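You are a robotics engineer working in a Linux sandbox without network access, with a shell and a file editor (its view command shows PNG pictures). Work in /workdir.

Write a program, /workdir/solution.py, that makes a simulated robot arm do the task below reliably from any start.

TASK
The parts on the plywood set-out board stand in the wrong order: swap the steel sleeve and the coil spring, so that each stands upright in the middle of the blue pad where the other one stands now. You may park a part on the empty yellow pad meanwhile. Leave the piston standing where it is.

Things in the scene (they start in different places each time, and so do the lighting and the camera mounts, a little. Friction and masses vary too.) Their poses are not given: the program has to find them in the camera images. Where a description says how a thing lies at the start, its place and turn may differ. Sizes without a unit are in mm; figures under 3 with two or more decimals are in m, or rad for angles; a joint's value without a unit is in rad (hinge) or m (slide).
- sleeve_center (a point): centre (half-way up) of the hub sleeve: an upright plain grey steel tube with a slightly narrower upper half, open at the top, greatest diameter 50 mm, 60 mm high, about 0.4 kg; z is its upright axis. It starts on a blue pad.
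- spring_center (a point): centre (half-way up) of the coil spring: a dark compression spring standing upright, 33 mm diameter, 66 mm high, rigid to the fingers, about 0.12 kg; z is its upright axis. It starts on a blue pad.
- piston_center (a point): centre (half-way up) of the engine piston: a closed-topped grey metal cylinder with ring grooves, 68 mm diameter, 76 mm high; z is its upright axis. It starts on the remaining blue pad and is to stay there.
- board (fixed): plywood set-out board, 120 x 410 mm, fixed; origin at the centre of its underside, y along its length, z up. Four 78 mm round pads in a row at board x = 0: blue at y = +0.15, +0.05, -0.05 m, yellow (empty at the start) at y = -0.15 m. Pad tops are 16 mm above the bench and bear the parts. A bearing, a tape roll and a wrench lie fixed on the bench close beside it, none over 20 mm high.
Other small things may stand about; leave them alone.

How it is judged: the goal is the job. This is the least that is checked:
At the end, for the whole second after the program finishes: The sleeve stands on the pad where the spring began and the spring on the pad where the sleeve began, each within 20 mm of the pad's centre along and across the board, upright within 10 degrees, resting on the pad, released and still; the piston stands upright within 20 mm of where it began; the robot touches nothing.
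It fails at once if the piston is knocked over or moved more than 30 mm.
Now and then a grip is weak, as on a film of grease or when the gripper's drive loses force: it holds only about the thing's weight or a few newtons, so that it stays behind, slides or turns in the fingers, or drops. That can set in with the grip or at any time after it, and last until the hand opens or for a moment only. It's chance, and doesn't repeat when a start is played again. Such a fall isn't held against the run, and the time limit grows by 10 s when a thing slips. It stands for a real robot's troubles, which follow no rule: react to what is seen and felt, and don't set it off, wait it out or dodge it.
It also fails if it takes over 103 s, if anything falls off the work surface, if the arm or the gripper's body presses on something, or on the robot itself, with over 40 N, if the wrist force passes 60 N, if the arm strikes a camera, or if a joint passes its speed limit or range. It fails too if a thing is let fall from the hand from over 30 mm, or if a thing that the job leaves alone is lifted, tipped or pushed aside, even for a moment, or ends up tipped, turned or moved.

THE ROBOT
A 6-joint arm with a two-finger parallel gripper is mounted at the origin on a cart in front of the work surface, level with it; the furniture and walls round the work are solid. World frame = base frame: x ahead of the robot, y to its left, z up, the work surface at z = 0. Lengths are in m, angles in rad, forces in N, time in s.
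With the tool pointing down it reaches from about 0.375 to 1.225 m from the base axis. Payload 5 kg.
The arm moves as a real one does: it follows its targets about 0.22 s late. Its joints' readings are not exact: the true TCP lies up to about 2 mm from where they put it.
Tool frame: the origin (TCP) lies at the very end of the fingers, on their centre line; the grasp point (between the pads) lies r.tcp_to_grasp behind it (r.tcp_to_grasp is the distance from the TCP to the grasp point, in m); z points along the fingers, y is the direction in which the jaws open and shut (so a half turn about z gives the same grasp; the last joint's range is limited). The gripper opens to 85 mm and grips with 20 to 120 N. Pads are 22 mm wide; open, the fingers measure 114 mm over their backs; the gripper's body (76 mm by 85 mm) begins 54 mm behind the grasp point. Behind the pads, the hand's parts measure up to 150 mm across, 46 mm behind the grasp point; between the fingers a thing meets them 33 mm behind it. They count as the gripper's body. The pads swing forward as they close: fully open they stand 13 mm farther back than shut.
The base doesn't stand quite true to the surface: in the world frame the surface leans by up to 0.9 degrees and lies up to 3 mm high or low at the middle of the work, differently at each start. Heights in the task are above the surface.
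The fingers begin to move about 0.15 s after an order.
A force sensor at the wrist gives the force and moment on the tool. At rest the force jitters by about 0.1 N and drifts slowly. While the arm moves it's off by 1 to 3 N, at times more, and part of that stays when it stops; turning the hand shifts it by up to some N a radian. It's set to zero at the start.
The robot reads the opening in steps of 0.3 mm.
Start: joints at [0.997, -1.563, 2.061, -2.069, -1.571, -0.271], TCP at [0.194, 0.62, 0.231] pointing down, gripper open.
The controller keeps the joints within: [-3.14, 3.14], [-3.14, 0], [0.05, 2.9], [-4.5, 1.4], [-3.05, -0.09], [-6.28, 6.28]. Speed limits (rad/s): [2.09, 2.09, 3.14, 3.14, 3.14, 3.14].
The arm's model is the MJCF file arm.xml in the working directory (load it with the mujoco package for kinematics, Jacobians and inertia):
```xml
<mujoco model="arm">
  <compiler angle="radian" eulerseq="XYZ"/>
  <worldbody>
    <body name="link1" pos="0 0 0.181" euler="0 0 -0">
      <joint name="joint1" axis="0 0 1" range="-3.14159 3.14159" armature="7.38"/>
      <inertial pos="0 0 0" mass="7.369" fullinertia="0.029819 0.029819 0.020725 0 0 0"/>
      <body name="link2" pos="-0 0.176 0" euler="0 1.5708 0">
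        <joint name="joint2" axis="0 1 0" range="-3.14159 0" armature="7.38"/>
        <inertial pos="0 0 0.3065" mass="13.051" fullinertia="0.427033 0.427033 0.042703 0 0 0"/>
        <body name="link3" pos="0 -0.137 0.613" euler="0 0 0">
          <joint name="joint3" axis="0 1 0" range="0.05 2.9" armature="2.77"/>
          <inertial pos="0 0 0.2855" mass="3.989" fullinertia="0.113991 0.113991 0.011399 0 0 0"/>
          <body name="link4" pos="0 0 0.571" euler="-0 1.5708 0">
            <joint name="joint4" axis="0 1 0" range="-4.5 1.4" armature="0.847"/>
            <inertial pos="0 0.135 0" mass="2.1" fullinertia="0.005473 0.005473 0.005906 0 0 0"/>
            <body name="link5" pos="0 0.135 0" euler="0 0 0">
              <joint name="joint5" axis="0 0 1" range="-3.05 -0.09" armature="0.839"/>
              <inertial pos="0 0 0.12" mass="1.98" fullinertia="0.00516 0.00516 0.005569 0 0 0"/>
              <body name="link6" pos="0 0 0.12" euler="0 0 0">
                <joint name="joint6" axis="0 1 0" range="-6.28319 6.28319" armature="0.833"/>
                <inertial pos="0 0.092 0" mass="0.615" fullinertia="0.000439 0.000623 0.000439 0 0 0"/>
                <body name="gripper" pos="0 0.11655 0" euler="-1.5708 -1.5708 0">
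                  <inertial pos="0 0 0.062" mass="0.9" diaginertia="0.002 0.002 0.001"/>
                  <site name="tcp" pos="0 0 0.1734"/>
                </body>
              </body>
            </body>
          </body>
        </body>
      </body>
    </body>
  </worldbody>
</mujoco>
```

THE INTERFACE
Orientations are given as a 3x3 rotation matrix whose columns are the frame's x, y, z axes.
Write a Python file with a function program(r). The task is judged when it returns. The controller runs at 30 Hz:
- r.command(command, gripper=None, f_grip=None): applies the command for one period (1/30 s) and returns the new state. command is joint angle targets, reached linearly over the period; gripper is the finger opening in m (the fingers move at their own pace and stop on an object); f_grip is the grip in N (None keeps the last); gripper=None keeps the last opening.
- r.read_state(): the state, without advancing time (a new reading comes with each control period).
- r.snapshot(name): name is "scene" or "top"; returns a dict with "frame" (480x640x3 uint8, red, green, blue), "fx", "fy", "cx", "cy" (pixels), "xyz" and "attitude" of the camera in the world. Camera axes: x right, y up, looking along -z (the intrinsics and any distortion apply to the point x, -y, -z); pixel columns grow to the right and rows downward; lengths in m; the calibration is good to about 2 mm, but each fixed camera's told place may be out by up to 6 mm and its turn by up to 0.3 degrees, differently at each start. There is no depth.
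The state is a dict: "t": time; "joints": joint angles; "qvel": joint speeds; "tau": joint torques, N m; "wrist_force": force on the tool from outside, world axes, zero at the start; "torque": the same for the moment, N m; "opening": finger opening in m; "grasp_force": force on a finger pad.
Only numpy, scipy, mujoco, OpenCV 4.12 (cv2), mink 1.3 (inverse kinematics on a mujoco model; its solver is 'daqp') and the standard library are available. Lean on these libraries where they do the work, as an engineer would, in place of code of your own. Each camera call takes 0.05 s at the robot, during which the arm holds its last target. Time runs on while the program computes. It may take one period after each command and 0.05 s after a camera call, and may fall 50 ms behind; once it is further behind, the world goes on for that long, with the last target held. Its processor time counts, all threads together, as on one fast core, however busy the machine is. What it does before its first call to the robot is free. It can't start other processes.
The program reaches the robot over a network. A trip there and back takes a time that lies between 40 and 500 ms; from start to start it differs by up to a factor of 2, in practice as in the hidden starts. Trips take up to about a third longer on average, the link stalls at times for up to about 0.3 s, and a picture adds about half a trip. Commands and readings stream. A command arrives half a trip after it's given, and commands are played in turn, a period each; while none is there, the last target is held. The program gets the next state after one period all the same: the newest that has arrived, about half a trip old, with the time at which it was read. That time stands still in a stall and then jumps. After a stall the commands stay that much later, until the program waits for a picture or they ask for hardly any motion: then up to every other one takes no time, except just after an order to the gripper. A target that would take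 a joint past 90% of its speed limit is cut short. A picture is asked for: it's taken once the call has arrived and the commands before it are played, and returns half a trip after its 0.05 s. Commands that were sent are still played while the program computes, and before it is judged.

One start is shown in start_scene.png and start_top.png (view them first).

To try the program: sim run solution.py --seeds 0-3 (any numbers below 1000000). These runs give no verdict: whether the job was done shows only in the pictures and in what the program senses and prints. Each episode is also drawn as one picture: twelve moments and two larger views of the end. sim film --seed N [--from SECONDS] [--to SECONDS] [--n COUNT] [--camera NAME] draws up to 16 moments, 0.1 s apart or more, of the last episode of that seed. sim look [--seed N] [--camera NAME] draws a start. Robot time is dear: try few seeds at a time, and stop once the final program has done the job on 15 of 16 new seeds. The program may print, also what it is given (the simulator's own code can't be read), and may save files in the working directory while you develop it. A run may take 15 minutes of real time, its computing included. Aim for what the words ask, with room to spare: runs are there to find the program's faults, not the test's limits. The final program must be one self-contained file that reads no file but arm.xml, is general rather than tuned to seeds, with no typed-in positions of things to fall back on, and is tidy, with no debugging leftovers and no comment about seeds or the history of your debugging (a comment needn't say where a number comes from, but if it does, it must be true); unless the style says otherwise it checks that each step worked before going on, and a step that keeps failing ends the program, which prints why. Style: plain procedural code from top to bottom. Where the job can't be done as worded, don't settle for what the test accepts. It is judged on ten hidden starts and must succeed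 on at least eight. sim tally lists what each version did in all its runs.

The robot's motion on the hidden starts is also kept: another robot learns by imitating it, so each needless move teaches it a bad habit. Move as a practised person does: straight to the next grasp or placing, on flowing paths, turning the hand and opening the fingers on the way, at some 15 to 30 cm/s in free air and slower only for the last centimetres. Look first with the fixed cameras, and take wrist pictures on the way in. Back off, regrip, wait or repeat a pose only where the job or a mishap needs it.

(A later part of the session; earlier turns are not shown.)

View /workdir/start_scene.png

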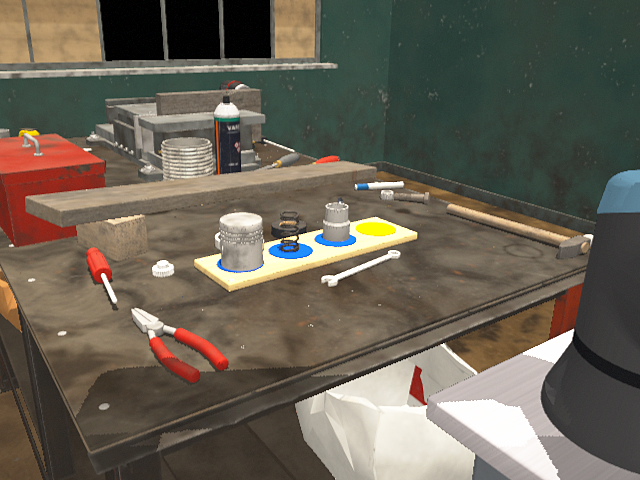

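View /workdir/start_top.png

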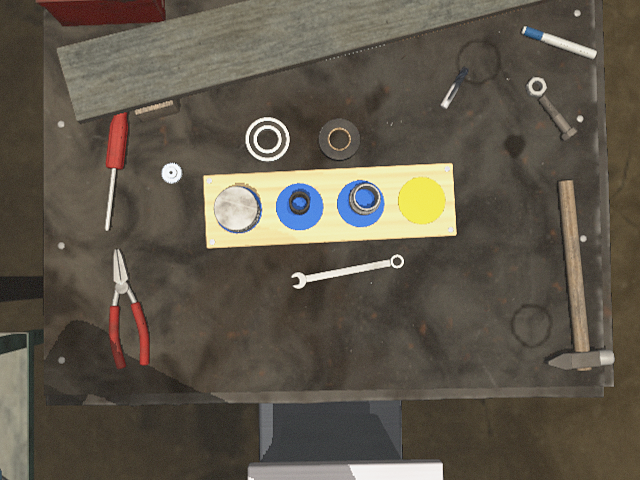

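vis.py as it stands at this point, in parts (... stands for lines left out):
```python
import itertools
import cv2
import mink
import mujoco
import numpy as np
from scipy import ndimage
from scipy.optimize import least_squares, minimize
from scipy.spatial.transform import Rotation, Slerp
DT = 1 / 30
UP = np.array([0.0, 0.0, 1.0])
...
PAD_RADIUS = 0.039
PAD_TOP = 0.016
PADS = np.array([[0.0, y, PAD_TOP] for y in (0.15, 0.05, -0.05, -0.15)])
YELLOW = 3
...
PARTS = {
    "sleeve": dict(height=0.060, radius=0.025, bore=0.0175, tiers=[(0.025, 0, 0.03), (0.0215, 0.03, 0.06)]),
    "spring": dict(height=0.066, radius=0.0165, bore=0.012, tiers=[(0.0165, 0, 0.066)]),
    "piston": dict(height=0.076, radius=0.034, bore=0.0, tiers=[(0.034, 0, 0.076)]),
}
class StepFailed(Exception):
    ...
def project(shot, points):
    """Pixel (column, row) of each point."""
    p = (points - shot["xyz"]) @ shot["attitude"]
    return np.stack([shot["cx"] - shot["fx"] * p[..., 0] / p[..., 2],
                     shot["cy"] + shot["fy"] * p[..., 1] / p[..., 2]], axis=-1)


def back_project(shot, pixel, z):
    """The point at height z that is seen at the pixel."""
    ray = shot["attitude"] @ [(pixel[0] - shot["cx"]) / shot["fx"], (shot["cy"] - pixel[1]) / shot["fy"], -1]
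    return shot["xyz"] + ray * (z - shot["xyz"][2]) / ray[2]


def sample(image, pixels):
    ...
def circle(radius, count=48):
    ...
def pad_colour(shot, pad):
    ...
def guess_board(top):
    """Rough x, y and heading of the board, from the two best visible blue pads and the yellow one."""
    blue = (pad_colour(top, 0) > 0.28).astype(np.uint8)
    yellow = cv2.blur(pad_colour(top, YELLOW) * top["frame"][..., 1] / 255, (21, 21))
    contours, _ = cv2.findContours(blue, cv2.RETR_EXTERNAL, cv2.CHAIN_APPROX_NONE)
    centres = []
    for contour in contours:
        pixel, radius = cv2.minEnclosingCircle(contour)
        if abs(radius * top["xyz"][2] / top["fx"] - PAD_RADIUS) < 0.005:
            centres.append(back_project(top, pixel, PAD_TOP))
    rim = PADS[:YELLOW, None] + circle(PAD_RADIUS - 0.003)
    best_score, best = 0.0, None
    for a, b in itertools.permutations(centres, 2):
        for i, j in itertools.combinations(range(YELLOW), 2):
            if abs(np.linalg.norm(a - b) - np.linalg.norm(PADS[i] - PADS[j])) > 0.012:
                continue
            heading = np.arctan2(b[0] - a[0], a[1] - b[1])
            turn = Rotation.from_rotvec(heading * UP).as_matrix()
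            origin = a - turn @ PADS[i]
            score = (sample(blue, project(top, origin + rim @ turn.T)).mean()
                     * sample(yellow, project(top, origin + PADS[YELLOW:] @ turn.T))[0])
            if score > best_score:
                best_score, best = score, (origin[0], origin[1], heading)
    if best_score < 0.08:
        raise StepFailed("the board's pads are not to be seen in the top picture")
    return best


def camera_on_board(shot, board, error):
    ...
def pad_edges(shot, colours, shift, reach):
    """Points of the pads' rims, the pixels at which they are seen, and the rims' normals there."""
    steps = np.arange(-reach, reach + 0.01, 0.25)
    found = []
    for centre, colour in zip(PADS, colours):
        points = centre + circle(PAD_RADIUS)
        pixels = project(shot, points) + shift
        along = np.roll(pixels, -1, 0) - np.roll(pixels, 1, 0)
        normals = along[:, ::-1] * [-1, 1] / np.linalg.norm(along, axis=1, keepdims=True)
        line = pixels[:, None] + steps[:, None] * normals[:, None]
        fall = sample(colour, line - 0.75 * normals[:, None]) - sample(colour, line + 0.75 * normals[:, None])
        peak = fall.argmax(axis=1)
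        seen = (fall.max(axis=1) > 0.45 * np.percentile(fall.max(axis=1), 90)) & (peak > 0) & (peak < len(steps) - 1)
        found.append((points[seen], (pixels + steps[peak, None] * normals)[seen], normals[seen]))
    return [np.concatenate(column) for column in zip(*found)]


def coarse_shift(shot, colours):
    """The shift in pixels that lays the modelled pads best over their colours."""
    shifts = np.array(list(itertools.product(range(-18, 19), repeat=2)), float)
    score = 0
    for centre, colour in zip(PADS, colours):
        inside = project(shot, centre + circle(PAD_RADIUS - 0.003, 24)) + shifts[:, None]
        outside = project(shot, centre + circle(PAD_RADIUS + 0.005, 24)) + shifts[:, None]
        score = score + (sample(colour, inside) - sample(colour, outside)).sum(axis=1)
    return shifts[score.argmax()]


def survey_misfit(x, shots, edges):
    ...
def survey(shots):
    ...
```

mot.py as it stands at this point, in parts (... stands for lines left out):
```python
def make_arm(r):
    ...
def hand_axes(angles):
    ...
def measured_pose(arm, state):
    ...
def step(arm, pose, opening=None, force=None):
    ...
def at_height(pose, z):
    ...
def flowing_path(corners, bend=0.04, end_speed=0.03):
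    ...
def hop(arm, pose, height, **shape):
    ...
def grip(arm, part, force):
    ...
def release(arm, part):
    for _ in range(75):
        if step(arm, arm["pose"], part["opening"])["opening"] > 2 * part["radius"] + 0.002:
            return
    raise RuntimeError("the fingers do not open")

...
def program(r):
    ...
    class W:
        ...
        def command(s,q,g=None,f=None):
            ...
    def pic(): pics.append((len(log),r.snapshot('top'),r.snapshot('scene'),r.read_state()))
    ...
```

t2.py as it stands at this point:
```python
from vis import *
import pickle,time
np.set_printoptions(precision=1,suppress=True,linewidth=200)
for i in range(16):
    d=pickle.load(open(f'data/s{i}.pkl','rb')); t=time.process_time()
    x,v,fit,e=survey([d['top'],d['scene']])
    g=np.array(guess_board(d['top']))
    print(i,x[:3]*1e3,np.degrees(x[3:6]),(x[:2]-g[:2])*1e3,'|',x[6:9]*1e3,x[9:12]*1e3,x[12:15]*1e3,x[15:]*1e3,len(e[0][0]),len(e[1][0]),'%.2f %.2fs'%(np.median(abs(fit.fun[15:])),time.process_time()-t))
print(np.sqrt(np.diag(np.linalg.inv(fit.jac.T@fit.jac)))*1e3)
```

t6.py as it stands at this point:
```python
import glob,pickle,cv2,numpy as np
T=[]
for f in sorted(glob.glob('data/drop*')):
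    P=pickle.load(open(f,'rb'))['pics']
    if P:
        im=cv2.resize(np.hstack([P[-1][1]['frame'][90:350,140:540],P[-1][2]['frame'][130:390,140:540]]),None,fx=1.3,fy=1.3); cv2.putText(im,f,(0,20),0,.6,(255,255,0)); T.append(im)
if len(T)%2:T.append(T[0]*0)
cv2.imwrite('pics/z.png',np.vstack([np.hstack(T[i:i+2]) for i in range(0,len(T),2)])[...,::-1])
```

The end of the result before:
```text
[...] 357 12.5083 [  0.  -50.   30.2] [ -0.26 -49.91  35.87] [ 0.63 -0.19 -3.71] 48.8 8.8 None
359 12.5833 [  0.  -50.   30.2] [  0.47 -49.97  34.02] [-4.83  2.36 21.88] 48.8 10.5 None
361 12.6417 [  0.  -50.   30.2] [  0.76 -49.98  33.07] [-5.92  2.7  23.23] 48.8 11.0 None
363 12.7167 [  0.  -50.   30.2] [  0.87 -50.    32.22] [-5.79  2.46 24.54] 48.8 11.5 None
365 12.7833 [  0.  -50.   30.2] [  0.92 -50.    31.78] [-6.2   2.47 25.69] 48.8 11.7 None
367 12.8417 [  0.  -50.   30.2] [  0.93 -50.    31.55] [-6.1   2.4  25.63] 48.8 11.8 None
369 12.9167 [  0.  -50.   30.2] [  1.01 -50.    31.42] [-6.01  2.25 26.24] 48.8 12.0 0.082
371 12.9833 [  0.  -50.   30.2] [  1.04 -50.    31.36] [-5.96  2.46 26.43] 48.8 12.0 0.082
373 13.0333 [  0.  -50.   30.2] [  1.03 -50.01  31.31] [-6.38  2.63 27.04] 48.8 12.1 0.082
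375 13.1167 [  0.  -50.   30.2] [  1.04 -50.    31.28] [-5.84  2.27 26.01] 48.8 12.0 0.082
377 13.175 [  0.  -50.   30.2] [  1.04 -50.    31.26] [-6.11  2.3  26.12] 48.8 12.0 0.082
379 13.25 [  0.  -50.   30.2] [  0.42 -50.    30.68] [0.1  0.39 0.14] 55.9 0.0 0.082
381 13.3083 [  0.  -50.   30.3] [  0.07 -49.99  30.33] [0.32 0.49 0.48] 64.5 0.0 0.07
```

```bash
cd /workdir; cat > solution.py <<'E'
"""Swap the steel sleeve and the coil spring on the set-out board, by way of the yellow pad.

Everything is worked out in the board's frame: origin at the centre of its underside, y along it, z up.
A part's pose is (centre, axis). A hand pose is the TCP's (x, y, z, yaw, lean, roll): the fingers point
down when lean and roll are zero, and lean is about the line along which the jaws move.
"""
import itertools

import cv2
import mink
import mujoco
import numpy as np
from scipy import ndimage
from scipy.optimize import least_squares
from scipy.spatial.transform import Rotation

DT = 1 / 30
UP = np.array([0.0, 0.0, 1.0])
HAND_DOWN = np.diag([1.0, -1.0, -1.0])

BOARD_CORNERS = np.array([[0.06 * x, 0.205 * y, 0.015] for x, y in ((1, 1), (1, -1), (-1, -1), (-1, 1))])
PAD_RADIUS = 0.039
PAD_TOP = 0.016
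PADS = np.array([[0.0, y, PAD_TOP] for y in (0.15, 0.05, -0.05, -0.15)])
YELLOW = 3

# tiers: the stacked cylinders (radius, from, to) of the outline, measured from the centre
# reach: how far the TCP goes past the centre of the standing part
# slack: how far the part can slide down in the fingers before they lose it
PARTS = {
    "piston": dict(height=0.076, radius=0.034, bore=0.0, tiers=[(0.034, -0.038, 0.038)]),
    "sleeve": dict(height=0.060, radius=0.025, bore=0.017, tiers=[(0.025, -0.03, 0), (0.021, 0, 0.03)],
                   reach=0.015, slack=0.018),
    "spring": dict(height=0.066, radius=0.0165, bore=0.012, tiers=[(0.0165, -0.033, 0.033)],
                   reach=0.005, slack=0.032),
}

SPEED = 0.27
ACCELERATION = 1.0
FEEL_SPEED = 0.006
POSE_SCALE = np.array([1, 1, 1, 0.25, 0.25, 0.25])  # a radian of turn counts as this much path
GRIP_FORCE = 20
SQUEEZE = 0.002  # the fingers' target lies this far inside a carried part
EASE = 0.0003  # opening this much leaves a light hold, in which a part that lands early can slide
MAP_CELL = 0.002
MAP_HALF = 0.6
MAX_MOVES = 10


# ---------------------------------------------------------------- camera geometry

def project(view, points):
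    """Pixel (column, row) of each point."""
    p = (points - view["xyz"]) @ view["attitude"]
    return np.stack([view["cx"] - view["fx"] * p[..., 0] / p[..., 2],
                     view["cy"] + view["fy"] * p[..., 1] / p[..., 2]], axis=-1)


def back_project(view, pixel, z):
    """The point at height z that is seen at the pixel."""
    ray = view["attitude"] @ [(pixel[0] - view["cx"]) / view["fx"], (view["cy"] - pixel[1]) / view["fy"], -1]
    return view["xyz"] + ray * (z - view["xyz"][2]) / ray[2]


def sample(image, pixels):
    return ndimage.map_coordinates(image, [pixels[..., 1], pixels[..., 0]], order=1, mode="nearest")


def level(heading):
    return np.stack([np.cos(heading), np.sin(heading), 0 * heading], axis=-1)


def circle(radius, count=48):
    return radius * level(np.arange(count) * 2 * np.pi / count)


def hull_mask(shape, pixels):
    """Mask of the pixels' convex hull."""
    hull = cv2.convexHull(np.int32(np.round(pixels * 16)))
    return cv2.fillConvexPoly(np.zeros(shape[:2], np.uint8), hull, 1, shift=4) > 0


def grown(mask, pixels):
    kernel = cv2.getStructuringElement(cv2.MORPH_ELLIPSE, (2 * pixels + 1, 2 * pixels + 1))
    return cv2.dilate(np.uint8(mask), kernel) > 0


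# ---------------------------------------------------------------- finding the board

def pad_colours(view):
    """For each pad, how strongly every pixel shows its colour, whatever the brightness."""
    red, green, blue = cv2.split(np.float32(view["frame"]))
    brightness = np.maximum(red, blue) + 20
    return [np.maximum((blue - red) / brightness, -0.15)] * 3 + [(np.minimum(red, green) - blue) / brightness]


def guess_board(top, colours):
    """Rough x, y and heading of the board, from a pair of blue pads and the yellow one."""
    blue = np.uint8(colours[0] > 0.28)
    yellow = cv2.blur(colours[YELLOW] * top["frame"][..., 1] / 255, (21, 21))
    centres = []
    for contour in cv2.findContours(blue, cv2.RETR_EXTERNAL, cv2.CHAIN_APPROX_NONE)[0]:
        pixel, radius = cv2.minEnclosingCircle(contour)
        if abs(radius * top["xyz"][2] / top["fx"] - PAD_RADIUS) < 0.005:
            centres.append(back_project(top, pixel, PAD_TOP))
    rims = PADS[:YELLOW, None] + circle(PAD_RADIUS - 0.003)
    best_score, best = 0.05, None
    for (a, b), (i, j) in itertools.product(itertools.permutations(centres, 2), ((0, 1), (0, 2), (1, 2))):
        if abs(np.linalg.norm(a - b) - np.linalg.norm(PADS[i] - PADS[j])) > 0.012:
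            continue
        heading = np.arctan2(b[0] - a[0], a[1] - b[1])
        turn = Rotation.from_rotvec(heading * UP).as_matrix()
        origin = a - turn @ PADS[i]
        score = (sample(blue, project(top, origin + rims @ turn.T)).mean()
                 * sample(yellow, project(top, origin + PADS[YELLOW:] @ turn.T))[0])
        if score > best_score:
            best_score, best = score, (origin[0], origin[1], heading)
    if best is None:
        raise RuntimeError("the board's pads are not to be seen in the top picture")
    return best


def camera_on_board(shot, board, error):
    """The shot with its camera's pose in the board frame. Board and error are a shift and a rotation vector."""
    to_board = Rotation.from_rotvec(board[3:]).inv()
    return dict(shot, xyz=to_board.apply(shot["xyz"] + error[:3] - board[:3]),
                attitude=(to_board * Rotation.from_rotvec(error[3:])).as_matrix() @ shot["attitude"])


def coarse_shift(view, colours):
    """The shift in pixels that lays the modelled pads best over their colours."""
    shifts = np.array(list(itertools.product(range(-20, 21, 2), repeat=2)), float)
    score = 0
    for centre, colour in zip(PADS, colours):
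        inside = project(view, centre + circle(PAD_RADIUS - 0.003, 24)) + shifts[:, None]
        outside = project(view, centre + circle(PAD_RADIUS + 0.005, 24)) + shifts[:, None]
        score = score + (sample(colour, inside) - sample(colour, outside)).sum(axis=1)
    return shifts[score.argmax()]


def pad_rims(view, colours, shift, reach):
    """Points of the pads' rims, the pixels at which they are seen, and the rims' normals there."""
    steps = np.arange(-reach, reach + 0.01, 0.25)
    found = []
    for centre, colour in zip(PADS, colours):
        points = centre + circle(PAD_RADIUS)
        pixels = project(view, points) + shift
        along = np.roll(pixels, -1, 0) - np.roll(pixels, 1, 0)
        normals = along[:, ::-1] * [-1, 1] / np.linalg.norm(along, axis=1, keepdims=True)
        line = pixels[:, None] + steps[:, None] * normals[:, None]
        fall = sample(colour, line - 0.75 * normals[:, None]) - sample(colour, line + 0.75 * normals[:, None])
        offset, contrast = steps[fall.argmax(axis=1)], fall.max(axis=1)
        seen = (contrast > 0.45 * np.percentile(contrast, 90)) & (abs(offset) < reach)
        found.append((points[seen], (pixels + offset[:, None] * normals)[seen], normals[seen]))
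    return [np.concatenate(column) for column in zip(*found)]


def survey_misfit(x, shots, rims):
    """Weighted errors: the board's height and lean, the cameras' mounts, and the rims in both pictures."""
    misfit = [x[2:5] / [0.002, 0.008, 0.008], x[6:] / np.tile(np.repeat([0.003, 0.0025], 3), 2)]
    for shot, error, (points, pixels, normals) in zip(shots, x[6:].reshape(2, 6), rims):
        miss = ((project(camera_on_board(shot, x[:6], error), points) - pixels) * normals).sum(axis=1)
        misfit.append(np.sign(miss) * np.sqrt(np.log1p((miss / 0.6) ** 2)))
    return np.concatenate(misfit)


def survey(shots):
    """Fit the board's pose and both cameras' mounting errors. Returns that pose and the corrected views."""
    colours = [pad_colours(shot) for shot in shots]
    x = np.zeros(18)
    x[[0, 1, 5]] = guess_board(shots[0], colours[0])
    views = [camera_on_board(shot, x[:6], np.zeros(6)) for shot in shots]
    shifts = [coarse_shift(view, colour) for view, colour in zip(views, colours)]
    for reach in (4, 2):
        rims = [pad_rims(view, colour, shift, reach) for view, colour, shift in zip(views, colours, shifts)]
        x = least_squares(survey_misfit, x, args=(shots, rims), x_scale=0.003, ftol=1e-4).x
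        views = [camera_on_board(shot, x[:6], error) for shot, error in zip(shots, x[6:].reshape(2, 6))]
        shifts = [0, 0]
    if abs(x[6:]).max() > 0.015:
        raise RuntimeError("the two cameras disagree about where the board is")
    return mink.SE3.from_rotation_and_translation(mink.SO3.exp(x[3:6]), x[:3]), views


# ---------------------------------------------------------------- finding the parts
# A view's "evidence" is positive at pixels that show a part, negative at background, and 0 where unknown.

def standing(name, foot):
    return foot + UP * PARTS[name]["height"] / 2, UP


def half_height(name, axis):
    """Height of the part's centre above what it rests on."""
    return PARTS[name]["height"] / 2 if axis[2] else PARTS[name]["radius"]


def on_board(point):
    return bool((abs(point[:2]) < BOARD_CORNERS[0, :2]).all())


def ring(pose, radius, along):
    """A circle about the axis of a standing or lying part."""
    centre, axis = pose
    plane = np.eye(3)[:2] if axis[2] else np.array([[-axis[1], axis[0], 0], UP])
    return centre + along * axis + circle(radius, 24)[:, :2] @ plane


def outline(view, name, pose):
    """The window of the picture in which the part appears, and its mask there."""
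    part = PARTS[name]
    tiers = [project(view, np.vstack([ring(pose, radius, low), ring(pose, radius, high)]))
             for radius, low, high in part["tiers"]]
    size = np.array(view["frame"].shape[1::-1])
    first = np.clip(np.vstack(tiers).min(axis=0).astype(int) - 4, 0, size - 1)
    last = np.clip(np.vstack(tiers).max(axis=0).astype(int) + 5, first + 1, size)
    shape = (last - first)[::-1]
    mask = np.any([hull_mask(shape, tier - first) for tier in tiers], axis=0)
    if part["bore"]:
        ends = [project(view, ring(pose, part["bore"], end * part["height"])) for end in (-0.5, 0.5)]
        mask &= ~(hull_mask(shape, ends[0] - first) & hull_mask(shape, ends[1] - first))
    return np.s_[first[1]:last[1], first[0]:last[0]], mask


def covered_by(view, name, pose):
    """Mask of the whole picture: the part with a small margin."""
    window, mask = outline(view, name, pose)
    covered = np.zeros(view["frame"].shape[:2], bool)
    covered[window] = grown(mask, 2)
    return covered


def board_evidence(view):
    """Evidence over the board, where whatever is neither pad nor wood is a part."""
    frame = view["frame"]
    board = ~grown(~hull_mask(frame.shape, project(view, BOARD_CORNERS)), 1)
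    red = np.float32(frame[..., 0]) + 1
    warmth = 1 - frame[..., 2] / red
    pads = [hull_mask(frame.shape, project(view, centre + circle(PAD_RADIUS))) for centre in PADS]
    wood = board & ~np.any(pads, axis=0)
    light = red / np.percentile(red[wood], 75)
    part = (light < 0.45) | ((light < 0.88) & (warmth < 0.19)) | (warmth < 0.5 * np.median(warmth[wood]))
    evidence = np.float32(np.where(part, 1, -1) * board)
    for pad, colour in zip(pads, pad_colours(view)):
        evidence[grown(pad, 1)] = 0
        inside = ~grown(~pad, 1)
        evidence[inside] = np.where(colour[inside] < 0.22, 1, -1)
    return evidence


def change_evidence(view, first):
    """Evidence from what differs from the first picture. What might be a shadow counts less."""
    now, then = (cv2.GaussianBlur(np.float32(v["frame"]), (3, 3), 0) + 20 for v in (view, first))
    ratio = np.log(now / then)
    ratio -= np.median(ratio[::4, ::4], axis=(0, 1))
    changed = abs(ratio).mean(axis=2) > 0.09
    shadow = (ratio.max(axis=2) < 0) & (ratio.min(axis=2) > -0.3)
    return np.float32(np.where(changed, np.where(shadow, 0.5, 1), -0.7))


def fill_coils(evidence):
    """Close the gaps between the spring's coils."""
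    return cv2.morphologyEx(evidence, cv2.MORPH_CLOSE, cv2.getStructuringElement(cv2.MORPH_ELLIPSE, (7, 7)))


def support(views, name, pose):
    """The sum of the evidence inside the part's outlines, and the most that it could be."""
    inside = []
    for view in views:
        window, mask = outline(view, name, pose)
        inside.append(view["evidence"][window][mask])
    inside = np.concatenate(inside)
    return inside.sum(), abs(inside).sum()


def slide_to_best(view, name, pose, reach):
    """Shift the part, by up to reach pixels, to where its outline holds the most evidence."""
    (rows, columns), mask = outline(view, name, pose)
    row, column = max(rows.start - reach, 0), max(columns.start - reach, 0)
    area = view["evidence"][row:rows.stop + reach, column:columns.stop + reach]
    best = cv2.minMaxLoc(cv2.matchTemplate(area, np.float32(mask), cv2.TM_CCORR))[3]
    shift = np.array(best) + [column - columns.start, row - rows.start]
    return back_project(view, project(view, pose[0]) + shift, pose[0][2]), pose[1]


def refine(views, name, pose, strides=(0.001, 0.0005)):
    """Climb to the best supported pose nearby. Returns its support and the pose."""
    score = support(views, name, pose)[0]
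    for stride in strides:
        while True:
            centre, axis = pose
            trials = [(centre + shift, axis) for shift in circle(stride, 4)]
            if not axis[2]:
                trials += [(centre, level(np.arctan2(axis[1], axis[0]) + turn * stride)) for turn in (-40, 40)]
            scores = [support(views, name, trial)[0] for trial in trials]
            if max(scores) <= score:
                break
            score, pose = max(scores), trials[np.argmax(scores)]
    return score, pose


def find_on_pads(top):
    """The parts' names in the order of the blue pads, and their poses."""
    top = dict(top, evidence=board_evidence(top))
    fits = {(name, pad): slide_to_best(top, name, standing(name, PADS[pad]), 20)
            for name in PARTS for pad in range(YELLOW)}
    scores = {key: support([top], key[0], pose)[0] for key, pose in fits.items()}
    order = max(itertools.permutations(PARTS), key=lambda names: sum(scores[n, p] for p, n in enumerate(names)))
    poses = {}
    for pad, name in enumerate(order):
        score, poses[name] = refine([top], name, fits[name, pad])
        if score < 0.2 * support([top], name, poses[name])[1]:
            raise RuntimeError(f"the {name} is not to be seen on a blue pad")
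    return order, poses


def find_anywhere(views, name, others):
    """The pose of a part that may stand, stand on its head or lie, on the board, the bench or another part."""
    axes = [UP] + list(circle(1, 16))
    axes = axes + [-UP] if name == "sleeve" else axes[:9]  # the spring's ends look alike
    fits = []
    for axis in axes:
        rise = half_height(name, axis)
        centre = slide_to_best(views[0], name, (UP * (PAD_TOP + rise), axis), 220)[0]
        centre = slide_to_best(views[0], name, (centre, axis), 8)[0]
        pixel = project(views[0], centre)
        floors = [(PAD_TOP, 1)] if on_board(centre) else [(0, 1), (PAD_TOP, 0.9)]
        starts = [(back_project(views[0], pixel, floor + rise), odds) for floor, odds in floors]
        starts += [(pose[0] + UP * (half_height(other, pose[1]) + rise), 0.9) for other, pose in others.items()]
        for start, odds in starts:
            score, pose = refine(views, name, (start, axis), (0.004,))
            fits.append((odds * score, odds, pose))
    fits.sort(key=lambda fit: -fit[0])
    finals = [(odds, *refine(views, name, pose, (0.002, 0.001, 0.0005))) for _, odds, pose in fits[:8]]
    _, score, pose = max(finals, key=lambda fit: fit[0] * fit[1])
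    if score < 50:
        raise RuntimeError(f"the {name} is nowhere to be seen")
    return pose


def search(views, first_views, first_poses):
    """All three poses, from pictures taken with the arm where it was for the first ones."""
    views = [dict(view, evidence=board_evidence(view)) for view in views]
    piston = refine(views[:1], "piston", slide_to_best(views[0], "piston", first_poses["piston"], 20))[1]
    if np.linalg.norm(piston[0] - first_poses["piston"][0]) > 0.025:
        raise RuntimeError("the piston has been knocked out of its place")
    for view, first in zip(views, first_views):
        change = change_evidence(view, first)
        for name in ("sleeve", "spring"):
            change[covered_by(first, name, first_poses[name])] = 0
        board = ~grown(~hull_mask(change.shape, project(view, BOARD_CORNERS)), 1)
        evidence = np.where(board, view["evidence"], change)
        view["evidence"] = np.where(covered_by(view, "piston", piston), np.float32(change == 1), evidence)
    poses = {"piston": piston}
    poses["sleeve"] = find_anywhere(views, "sleeve", poses)
    for view in views:
        view["evidence"] = fill_coils(view["evidence"] * ~covered_by(view, "sleeve", poses["sleeve"]))
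    poses["spring"] = find_anywhere(views, "spring", poses)
    return poses


def check_standing(views, poses, hidden):
    """For the sleeve and the spring: True if seen standing at its pose, False if not, None if out of sight."""
    evidence = [board_evidence(view) * ~mask for view, mask in zip(views, hidden)]
    verdicts = {}
    for name, other in itertools.permutations(("sleeve", "spring")):
        masked = []
        for view, seen in zip(views, evidence):
            seen = seen * ~(covered_by(view, "piston", poses["piston"]) | covered_by(view, other, poses[other]))
            masked.append(dict(view, evidence=fill_coils(seen) * (seen != 0)))
        pose = refine(masked, name, poses[name], (0.004, 0.002))[1]
        score, most = support(masked, name, pose)
        in_place = score > 0.1 * most and np.linalg.norm(pose[0] - poses[name][0]) < 0.015
        verdicts[name] = bool(in_place) if most > 60 else None
    return verdicts


# ---------------------------------------------------------------- planning a move

def map_cells(points):
    return (points[..., :2] + MAP_HALF) / MAP_CELL


def ground_map(top):
    """Heights of the board and of whatever shows an edge on the bench; what is far from the board may be tall."""
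    size = round(2 * MAP_HALF / MAP_CELL)
    edges = cv2.Canny(cv2.GaussianBlur(top["frame"], (3, 3), 0), 30, 60)
    things = ~grown(~grown(edges > 0, 7), 7)
    warp = cv2.getPerspectiveTransform(np.float32(project(top, BOARD_CORNERS)), np.float32(map_cells(BOARD_CORNERS)))
    things = cv2.warpPerspective(np.uint8(things), warp, (size, size)) > 0
    near = hull_mask(things.shape, map_cells(BOARD_CORNERS + 0.13 * np.sign(BOARD_CORNERS)))
    heights = np.float32(things * np.where(near, 0.02, 0.09))
    heights[grown(hull_mask(things.shape, map_cells(BOARD_CORNERS)), 1)] = PAD_TOP
    return heights


def with_parts(ground, poses, without=None):
    """The height map with the parts in it, each with a margin round it."""
    heights = ground.copy()
    for name, pose in poses.items():
        if name != without:
            radius, end = PARTS[name]["radius"] + 0.005, PARTS[name]["height"] / 2 + 0.005
            under = hull_mask(heights.shape, map_cells(np.vstack([ring(pose, radius, -end), ring(pose, radius, end)])))
            heights[under] = np.maximum(heights[under], pose[0][2] + half_height(name, pose[1]))
    return heights


def highest(heights, start, end, radius):
    """The greatest height within the radius of the line from start to end."""
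    swept = np.vstack([start[:3] + circle(radius), end[:3] + circle(radius)])
    return float(heights[hull_mask(heights.shape, map_cells(swept))].max())


def hand_axes(angles):
    return Rotation.from_euler("ZYX", angles).as_matrix() @ HAND_DOWN


def hand_points(width):
    """Points on the fingers, their linkage and the gripper's body, in the tool frame, round a part this wide."""
    back = opening_for(width) / 2 + 0.015
    boxes = [(0.011, width / 2, back, 0.002, 0.045), (0.019, width / 2, back + 0.02, 0.05, 0.1),
             (0.038, 0, 0.043, 0.073, 0.17), (0.06, 0, 0.06, 0.17, 0.35)]
    return np.array([(x, side * y, -z) for half, inner, outer, near, far in boxes for side in (-1, 1)
                     for x in (-half, 0, half) for y in np.linspace(inner, outer, 4)
                     for z in np.linspace(near, far, 4)])


def opening_for(width):
    return min(width + 0.034, 0.085)


def overlap(heights, hand, pose):
    """How far the hand reaches into the height map."""
    points = pose[:3] + hand @ hand_axes(pose[3:]).T
    return max((sample(heights, map_cells(points)) - points[:, 2]).max(), 0.0)


def awkwardness(board, heights, hand, pose):
    """A hand pose's cost: touching things, a wrist too near the base, leaning, and jaws along the board."""
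    wrist = board.apply(pose[:3] - 0.29 * hand_axes(pose[3:])[:, 2])
    return (100 * overlap(heights, hand, pose) + 100 * (np.hypot(wrist[0], wrist[1]) < 0.375)
            + 0.1 * pose[4] ** 2 + 0.1 * abs(np.cos(pose[3])))


def nearest_twin(pose, yaw):
    """The same grasp, turned by half turns about the fingers to lie nearest to the yaw."""
    halves = round((yaw - pose[3]) / np.pi)
    return np.r_[pose[:3], pose[3] + halves * np.pi, pose[4] * (-1) ** (halves % 2), 0]


def grasps(name, axis):
    """Ways to take the part: yaw, lean, the lean at setting down, width, and whether it then stands."""
    diameter, yaws, leans = 2 * PARTS[name]["radius"], np.radians(range(0, 360, 30)), np.radians([30, 45, 60])
    if axis[2] > 0:
        return [(yaw, 0, 0, diameter, True) for yaw in yaws[:6]]
    if axis[2] < 0:
        return [(yaw, lean, lean - np.pi / 2, diameter, False) for yaw in yaws for lean in leans]
    heading = np.arctan2(axis[1], axis[0])
    by_the_ends = (heading + np.pi / 2, 0, 0, PARTS[name]["height"], False)
    return [(heading, lean, lean - np.pi / 2, diameter, True) for lean in leans] + [by_the_ends]


def plan_move(arm, heights, name, pose, pads):
    """The least awkward way to take the part and set it on one of the pads, the earlier ones preferred."""
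    centre, axis = pose
    reach = PARTS[name]["reach"] if axis[2] > 0 else 0.45 * PARTS[name]["radius"]
    ways = grasps(name, axis)
    hands = {width: hand_points(width) for width in {way[3] for way in ways}}
    picks = []
    for yaw, lean, end_lean, width, stands in ways:
        pick = np.r_[centre + reach * hand_axes([yaw, lean, 0])[:, 2], yaw, lean, 0]
        picks.append((awkwardness(arm["board"], heights, hands[width], pick) + 0.7 * (not stands),
                      pick, end_lean, width, stands))
    pick_cost, pick, lean, width, stands = min(picks, key=lambda option: option[0])
    places = []
    for (rank, pad), yaw in itertools.product(enumerate(pads), np.radians(range(0, 360, 30))):
        target = PADS[pad] + UP * (PARTS[name]["height"] / 2 if stands else PARTS[name]["radius"])
        place = np.r_[target + reach * hand_axes([yaw, lean, 0])[:, 2], yaw, lean, 0]
        end_axis = hand_axes(place[3:]) @ hand_axes(pick[3:]).T @ axis
        cost = awkwardness(arm["board"], heights, hands[width], place) + 0.2 * rank
        if not stands:  # leave room for the grasp that will stand it up
            next_pick = np.r_[target, np.arctan2(end_axis[1], end_axis[0]), np.pi / 4, 0]
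            cost += awkwardness(arm["board"], heights, hands[width], next_pick)
        turn = (yaw - pick[3] + np.pi) % (2 * np.pi) - np.pi
        places.append((cost + 0.02 * abs(turn), place, turn, pad))
    place_cost, place, turn, pad = min(places, key=lambda option: option[0])
    if max(pick_cost, place_cost) > 3:
        raise RuntimeError(f"the hand has no room to move the {name}, or cannot reach it")
    pick = nearest_twin(pick, arm["pose"][3])
    return dict(pick=pick, place=nearest_twin(place, pick[3] + turn), pad=pad, width=width, stands=stands,
                doubtful=not (axis[2] > 0 and on_board(centre)))


def next_move(ground, poses, goals):
    """The part to move next and the pads it may go to, or None when both stand on their goals."""
    waiting = [name for name, pad in goals.items() if poses[name][1][2] <= 0
               or np.linalg.norm(poses[name][0] - standing(name, PADS[pad])[0]) > 0.011]
    if not waiting:
        return None
    free = {}
    for name in waiting:
        heights = with_parts(ground, poses, without=name)
        free[name] = [pad for pad in dict.fromkeys([goals[name], YELLOW, *goals.values()])
                      if highest(heights, PADS[pad], PADS[pad], PARTS[name]["radius"] + 0.003) < 0.025]
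    if poses["spring"][0][2] > PAD_TOP + PARTS["sleeve"]["height"]:  # it is on top of another part
        waiting = ["spring"]
    name = max(waiting, key=lambda name: (goals[name] in free[name], bool(free[name])))
    if not free[name]:
        raise RuntimeError("no pad is free")
    return name, free[name]


# ---------------------------------------------------------------- moving the arm

def make_arm(r):
    model = mujoco.MjModel.from_xml_path("arm.xml")
    return dict(r=r, target=mink.Configuration(model), actual=mink.Configuration(model),
                task=mink.FrameTask("tcp", "site", position_cost=1.0, orientation_cost=0.3))


def measured_pose(arm, state):
    arm["actual"].update(state["joints"])
    tcp = arm["board"].inverse() @ arm["actual"].get_transform_frame_to_world("tcp", "site")
    return np.r_[tcp.translation(), Rotation.from_matrix(tcp.rotation().as_matrix() @ HAND_DOWN).as_euler("ZYX")]


def step(arm, pose, opening=None):
    """Command the hand pose for one period and return the new state."""
    tcp = mink.SE3.from_rotation_and_translation(mink.SO3.from_matrix(hand_axes(pose[3:])), pose[:3])
    arm["task"].set_target(arm["board"] @ tcp)
    for _ in range(2):
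        arm["target"].integrate_inplace(mink.solve_ik(arm["target"], [arm["task"]], DT, "daqp", 1e-9), DT)
    arm["pose"] = pose
    return arm["r"].command(arm["target"].q, opening, GRIP_FORCE)


def at_height(pose, z):
    return np.r_[pose[:2], z, pose[3:]]


def flowing_path(corners, bend):
    """One pose per period past the corners, slowing at the end. Rounding takes at most bend off a vertical leg."""
    corners = np.array(corners) * POSE_SCALE
    corners = corners[np.r_[True, np.linalg.norm(np.diff(corners, axis=0), axis=1) > 1e-6]]
    u = np.linspace(0, 1, 20)[:, None]
    line = [corners[:1]]
    for before, corner, after in zip(corners, corners[1:], corners[2:]):
        a, b = (leg * min(0.5, bend / (abs(leg[2]) + 1e-9), 0.05 / np.linalg.norm(leg))
                for leg in (before - corner, after - corner))
        line.append(corner + (1 - u) ** 2 * a + u ** 2 * b)
    line = np.vstack(line + [corners[-1:]])
    length = np.r_[0, np.cumsum(np.linalg.norm(np.diff(line, axis=0), axis=1))]
    covered, speed = [0.0] * 2, 0.0
    while covered[-1] < length[-1]:
        speed = min(speed + ACCELERATION * DT, SPEED, 0.02 + 4.5 * (length[-1] - covered[-1]))
        covered.append(covered[-1] + speed * DT)
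    poses = np.stack([np.interp(covered + covered[-1:] * 2, length, column) for column in line.T], axis=1)
    return ndimage.gaussian_filter1d(poses, 1.2, axis=0, mode="nearest", radius=2) / POSE_SCALE


def hop(start, end, height, bend):
    """The path from start to end that crosses no lower than the height."""
    return flowing_path([start, at_height(start, max(start[2], height)),
                         at_height(end, max(end[2], height)), end], bend)


def travel(arm, path, opening=None):
    """Follow the path with an empty hand. The fingers go to the opening once the hand has risen."""
    for pose, following in zip(path, np.vstack([path[1:], path[-1:]])):
        state = step(arm, pose, opening if following[2] <= pose[2] else None)
        if np.linalg.norm(state["wrist_force"]) > 35 and following[2] < pose[2]:
            step(arm, at_height(pose, measured_pose(arm, state)[2] + 0.01))
            raise RuntimeError("the hand ran into something")


def feel_down(arm, floor, free_force):
    """Creep down to the floor height until something is touched. Returns the height of the touch, or None."""
    state, fresh = arm["r"].read_state(), False
    for _ in range(300):
        z, target = measured_pose(arm, state)[2], arm["pose"][2]
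        closing_in = z > target + 0.003
        if state["wrist_force"][2] - free_force > (8 if closing_in else 3):
            arm["pose"] = at_height(arm["pose"], z)
            return z
        if z < floor + 0.0003:
            break
        if fresh and not closing_in:
            target = max(target - FEEL_SPEED * DT, floor)
        before, state = state, step(arm, at_height(arm["pose"], target))
        fresh = state["t"] > before["t"]
    return None


def settle(arm):
    """Let the arm come to rest. Returns the vertical force that it then feels."""
    return np.median([step(arm, arm["pose"])["wrist_force"][2] for _ in range(18)][-6:])


def grip(arm, width):
    """Close the fingers. Returns the opening, or None if they hold nothing of about that width."""
    before = arm["r"].read_state()
    for _ in range(60):
        state = step(arm, arm["pose"], width - 0.012)
        if state["opening"] < width - 0.010:
            break
        still = state["t"] > before["t"] and abs(state["opening"] - before["opening"]) < 0.0002
        if still and min(state["grasp_force"], before["grasp_force"]) > 0.7 * GRIP_FORCE:
            return state["opening"] if state["opening"] < width + 0.004 else None
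        before = state
    return None


def release(arm, width):
    for _ in range(75):
        if step(arm, arm["pose"], opening_for(width))["opening"] > width + 0.002:
            return
    raise RuntimeError("the fingers do not open")


def pick_up(arm, move, heights):
    """Go to the part and grip it. Returns the opening, or None."""
    pick, opening = move["pick"], opening_for(move["width"])
    if np.linalg.norm(pick[:2] - arm["pose"][:2]) < 0.002 and np.allclose(pick[3:], arm["pose"][3:]):
        height = pick[2]
    else:
        height = highest(heights, arm["pose"], pick, 0.06) + 0.022
    if move["doubtful"]:
        travel(arm, hop(arm["pose"], at_height(pick, pick[2] + 0.012), height + 0.02, 0.02), opening)
        touch = feel_down(arm, pick[2], settle(arm))
        if touch is not None:  # leave room for the pads to swing forward
            arm["pose"] = at_height(pick, touch + 0.007)
            settle(arm)
    else:
        travel(arm, hop(arm["pose"], pick, height, 0.03), opening)
    return grip(arm, move["width"])


def carry(arm, name, move, heights, held):
    """Carry the gripped part to its pad and let go. Returns "placed", "unsure", "stayed" or "dropped"."""
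    slack, start = PARTS[name]["slack"], arm["pose"]
    landing = move["place"][2] + start[2] - move["pick"][2]
    doubt = 0.008 if move["doubtful"] else 0.0
    hanging = 0.04 if move["doubtful"] else landing - PAD_TOP
    height = max(highest(heights, start, move["place"], 0.03 + 4 * doubt) + hanging + slack + 0.004,
                 max(start[2], landing) + slack + 0.025)
    path = hop(start, at_height(move["place"], landing - 0.0005 + doubt), height, 0.025)
    crest = path[:, 2].argmax()
    forces = []
    for i, pose in enumerate(path):
        light = i > crest and pose[2] < landing + slack + 0.006
        state = step(arm, pose, held + EASE if light else held - SQUEEZE)
        forces.append(state["wrist_force"][2])
        if state["grasp_force"] < 0.3 and state["opening"] < held - 0.0007:
            hand = measured_pose(arm, state)
            for _ in range(6):  # keep the fingers from coming down on the fallen part
                rise = np.clip(hand[2] + 0.01 - arm["pose"][2], 0, 0.025)
                step(arm, at_height(pose, arm["pose"][2] + rise), opening_for(move["width"]))
            release(arm, move["width"])
            return "stayed" if np.linalg.norm(hand[:3] - start[:3]) < slack + 0.02 else "dropped"
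    touch = feel_down(arm, landing - 0.003 - doubt, np.median(forces[-20:]))
    release(arm, move["width"])
    return "placed" if touch is not None and touch < landing + 0.005 else "unsure"


# ---------------------------------------------------------------- looking again

def new_views(arm, first_views):
    return [dict(view, frame=arm["r"].snapshot(name)["frame"]) for view, name in zip(first_views, ("top", "scene"))]


def hidden_by_arm(arm, view):
    """Mask of the pixels that the arm may cover, from balls strung along its links."""
    data = arm["target"].data
    joints = np.vstack([data.xpos[1:], 0.65 * data.site("tcp").xpos + 0.35 * data.xpos[-1]])
    mask = np.zeros(view["frame"].shape[:2], np.uint8)
    to_board = arm["board"].inverse()
    for start, end, radius in zip(joints, joints[1:], (0.12, 0.1, 0.07, 0.065, 0.065, 0.06, 0.065)):
        for point in np.linspace(to_board.apply(start), to_board.apply(end), 16):
            depth = (view["xyz"] - point) @ view["attitude"][:, 2]
            if depth > radius:
                cv2.circle(mask, project(view, point).astype(int).tolist(), int(view["fx"] * radius / depth), 1, -1)
    return mask > 0


def glance(arm, first_views, poses):
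    """Lift the hand clear of the parts and check those that can be seen from there."""
    travel(arm, flowing_path([arm["pose"], at_height(arm["pose"], 0.13)], 0))
    for _ in range(4):
        step(arm, arm["pose"])
    views = new_views(arm, first_views)
    return check_standing(views, poses, [hidden_by_arm(arm, view) for view in views])


def look_afresh(arm, home, first_views, first_poses):
    """Take the arm out of the cameras' way and find all the parts again."""
    travel(arm, hop(arm["pose"], home, 0.18, 0.04))
    settle(arm)
    return search(new_views(arm, first_views), first_views, first_poses)


# ---------------------------------------------------------------- the job

def swap_parts(r):
    arm = make_arm(r)
    arm["board"], views = survey([r.snapshot("top"), r.snapshot("scene")])
    order, first_poses = find_on_pads(views[0])
    ground = ground_map(views[0])
    arm["target"].update(r.read_state()["joints"])
    arm["pose"] = home = measured_pose(arm, r.read_state())

    # The part nearer to the yellow pad comes first, so it is the one that is parked.
    far, near = (pad for pad, name in enumerate(order) if name != "piston")
    goals = {order[near]: far, order[far]: near}
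    poses = dict(first_poses)
    job = next_move(ground, poses, goals)
    for _ in range(MAX_MOVES):
        name, pads = job
        others = with_parts(ground, poses, without=name)
        move = plan_move(arm, others, name, poses[name], pads)
        held = pick_up(arm, move, with_parts(ground, poses))
        if held is None:
            release(arm, move["width"])
            outcome = "missed"
        else:
            outcome = carry(arm, name, move, others, held)
        print(f"{name} to pad {move['pad']}: {outcome}")

        known = outcome in ("placed", "unsure", "stayed") and not move["doubtful"]
        if known and outcome != "stayed":
            poses[name] = standing(name, PADS[move["pad"]])
            job = next_move(ground, poses, goals)
            if job is None or outcome == "unsure":
                seen = glance(arm, views, poses)
                known = False not in seen.values() and (outcome == "placed" or seen[name])
        if not known:
            poses = look_afresh(arm, home, views, first_poses)
            job = next_move(ground, poses, goals)
        if job is None:
            return
    raise RuntimeError(f"the parts are still not in place after {MAX_MOVES} moves")


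def program(r):
    try:
        swap_parts(r)
        print("Done: the sleeve and the spring have changed places.")
    except RuntimeError as reason:
        print(f"Stopped: {reason}.")
E
cat > t7.py <<'E'
import solution as S, v as V
from solution import *
import pickle,time,glob,sys
np.set_printoptions(precision=1,suppress=True,linewidth=200)
def draw(v,poses,ev=None):
    out=[]
    for c in (0,1):
        im=cv2.resize(v[c]['frame'],None,fx=2,fy=2,interpolation=cv2.INTER_CUBIC)
        for n,p in poses.items():
            for r,lo,hi in PARTS[n]['tiers']:
                for z in (lo,hi):
                    for q in project(v[c],ring(p,r,z)): cv2.circle(im,tuple(np.int32(np.round(q*2+.5))),1,(255,0,0) if n!='spring' else (0,255,0),-1)
        out.append(cv2.getRectSubPix(im,(640,440),tuple(project(v[c],UP*.03)*2)))
    return np.hstack(out)
if __name__=='__main__':
  for i in range(16):
    d=pickle.load(open(f'data/s{i}.pkl','rb')); t=time.process_time()
    B,v=survey([d['top'],d['scene']]); o,P=find_on_pads(v[0]); g=ground_map(v[0]); t=time.process_time()-t
    o2,f=V.find_parts(v[0]); top=dict(v[0],evidence=board_evidence(v[0]))
    print(i,B.translation()*1e3,o==o2,[(n,(P[n][0]-a[0])[:2]*1e3,'%.2f'%np.divide(*support([top],n,P[n]))) for n,a in zip(o,f)],'%.2f'%t)
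  T=[]
  for f in sorted(glob.glob('data/drop*')):
    d=pickle.load(open(f,'rb')); B,v=survey(d['shots']); o,P=find_on_pads(v[0])
    nv=[dict(a,frame=b['frame']) for a,b in zip(v,d['pics'][-1][1:3])]; t=time.process_time()
    Q=search(nv,v,P); print(f,{n:(p[0]*1e3,p[1]) for n,p in Q.items()},time.process_time()-t)
    g=with_parts(ground_map(v[0]),Q).T[::-1,::-1][80:520,80:520]
    T.append(np.hstack([draw(nv,Q),np.uint8(np.dstack([np.sqrt(g/.1)*255]*3))]))
  cv2.imwrite('pics/z.png',np.vstack(T)[...,::-1])
E
OMP_NUM_THREADS=1 python t7.py
```

View /workdir/pics/z.png

```text
0 [487.8 -33.   -2.6] True [('sleeve', array([ 0.1, -0.1]), '0.58'), ('piston', array([0. , 0.5]), '0.92'), ('spring', array([-0.3,  0.5]), '0.61')] 0.09
1 [554.5 -29.4  -0.4] True [('spring', array([0.3, 0.6]), '0.55'), ('sleeve', array([ 0.3, -0.9]), '0.66'), ('piston', array([-0.3,  0.5]), '0.92')] 0.07
2 [558.9  58.3  -1.4] True [('piston', array([-0.3, -1.1]), '0.90'), ('sleeve', array([-0.7,  0.1]), '0.70'), ('spring', array([-0.6, -0. ]), '0.55')] 0.07
3 [487.1  51.   -1.4] True [('piston', array([-0.7, -0.6]), '0.92'), ('spring', array([-0.2,  0.1]), '0.48'), ('sleeve', array([0.3, 0. ]), '0.62')] 0.07
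4 [591.1  30.5  -1.2] True [('sleeve', array([ 0.3, -1.5]), '0.65'), ('piston', array([0.1, 0.5]), '0.89'), ('spring', array([-1.1, -0.5]), '0.50')] 0.07
5 [570.7  27.3  -2.6] True [('spring', array([ 0.9, -0.9]), '0.56'), ('sleeve', array([0.8, 0.9]), '0.60'), ('piston', array([-1.9,  0.7]), '0.93')] 0.07
6 [543.5 -21.6   1. ] True [('piston', array([-0.5, -0.8]), '0.91'), ('sleeve', array([ 0.5, -0.4]), '0.70'), ('spring', array([-0.3,  0.2]), '0.66')] 0.07
7 [516.9  36.9  -1.1] True [('piston', array([-0.7, -1.6]), '0.88'), ('spring', array([ 1.5, -0.2]), '0.29'), ('sleeve', array([ 0. , -0.8]), '0.60')] 0.07
8 [568.9 113.5  -0.4] True [('piston', array([ 0.8, -0.3]), '0.89'), ('sleeve', array([ 0.5, -0.4]), '0.72'), ('spring', array([ 0.4, -0. ]), '0.52')] 0.07
9 [569.3  40.2  -2.1] True [('sleeve', array([0.4, 0. ]), '0.69'), ('spring', array([0.3, 0.6]), '0.56'), ('piston', array([-0.6,  1.1]), '0.94')] 0.07
10 [577.7 -39.9  -1.1] True [('piston', array([-0. , -0.8]), '0.94'), ('sleeve', array([ 0.4, -0. ]), '0.71'), ('spring', array([0.3, 0.1]), '0.65')] 0.07
11 [498.1  -1.   -2.6] True [('spring', array([ 0.2, -0.1]), '0.46'), ('piston', array([-1.2,  0.1]), '0.90'), ('sleeve', array([-0.1, -0.6]), '0.68')] 0.08
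12 [472.3  -8.9  -0.7] True [('sleeve', array([-0.2,  0.7]), '0.65'), ('piston', array([-0.1, -0.1]), '0.92'), ('spring', array([ 1. , -0.2]), '0.45')] 0.08
13 [561.2  20.3  -0.2] True [('sleeve', array([0. , 0.9]), '0.71'), ('spring', array([ 0.3, -0.2]), '0.65'), ('piston', array([-0.2, -1.2]), '0.98')] 0.07
14 [565.9 -14.7  -0.7] True [('piston', array([ 0.8, -0.3]), '0.92'), ('sleeve', array([0.4, 0.8]), '0.64'), ('spring', array([ 0.3, -0.2]), '0.56')] 0.07
15 [577.3  75.2  -2. ] True [('spring', array([-0.9,  0.5]), '0.63'), ('sleeve', array([0.1, 1.1]), '0.72'), ('piston', array([-0.2,  0.5]), '0.93')] 0.08
data/drop4870.pkl {'piston': (array([ -4.9, 148.7,  54. ]), array([0., 0., 1.])), 'sleeve': (array([ -0.7, -75.9,  46. ]), array([-0., -0., -1.])), 'spring': (array([52.7, 40.2, 32.5]), array([0.5, 0.9, 0. ]))} 0.8729594710000002
data/drop5706.pkl {'piston': (array([ -0.4, -47.4,  54. ]), array([0., 0., 1.])), 'sleeve': (array([156.5,  36. ,  25. ]), array([ 1. , -0.1, -0. ])), 'spring': (array([17.5, 93.2, 49. ]), array([0., 0., 1.]))} 1.2828204860000003
data/drop5911.pkl {'piston': (array([ 4.6, 52.7, 54. ]), array([0., 0., 1.])), 'sleeve': (array([ -0.5, -52.4,  46. ]), array([0., 0., 1.])), 'spring': (array([98.7, 17.9, 33. ]), array([0., 0., 1.]))} 0.9815253740000003
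```

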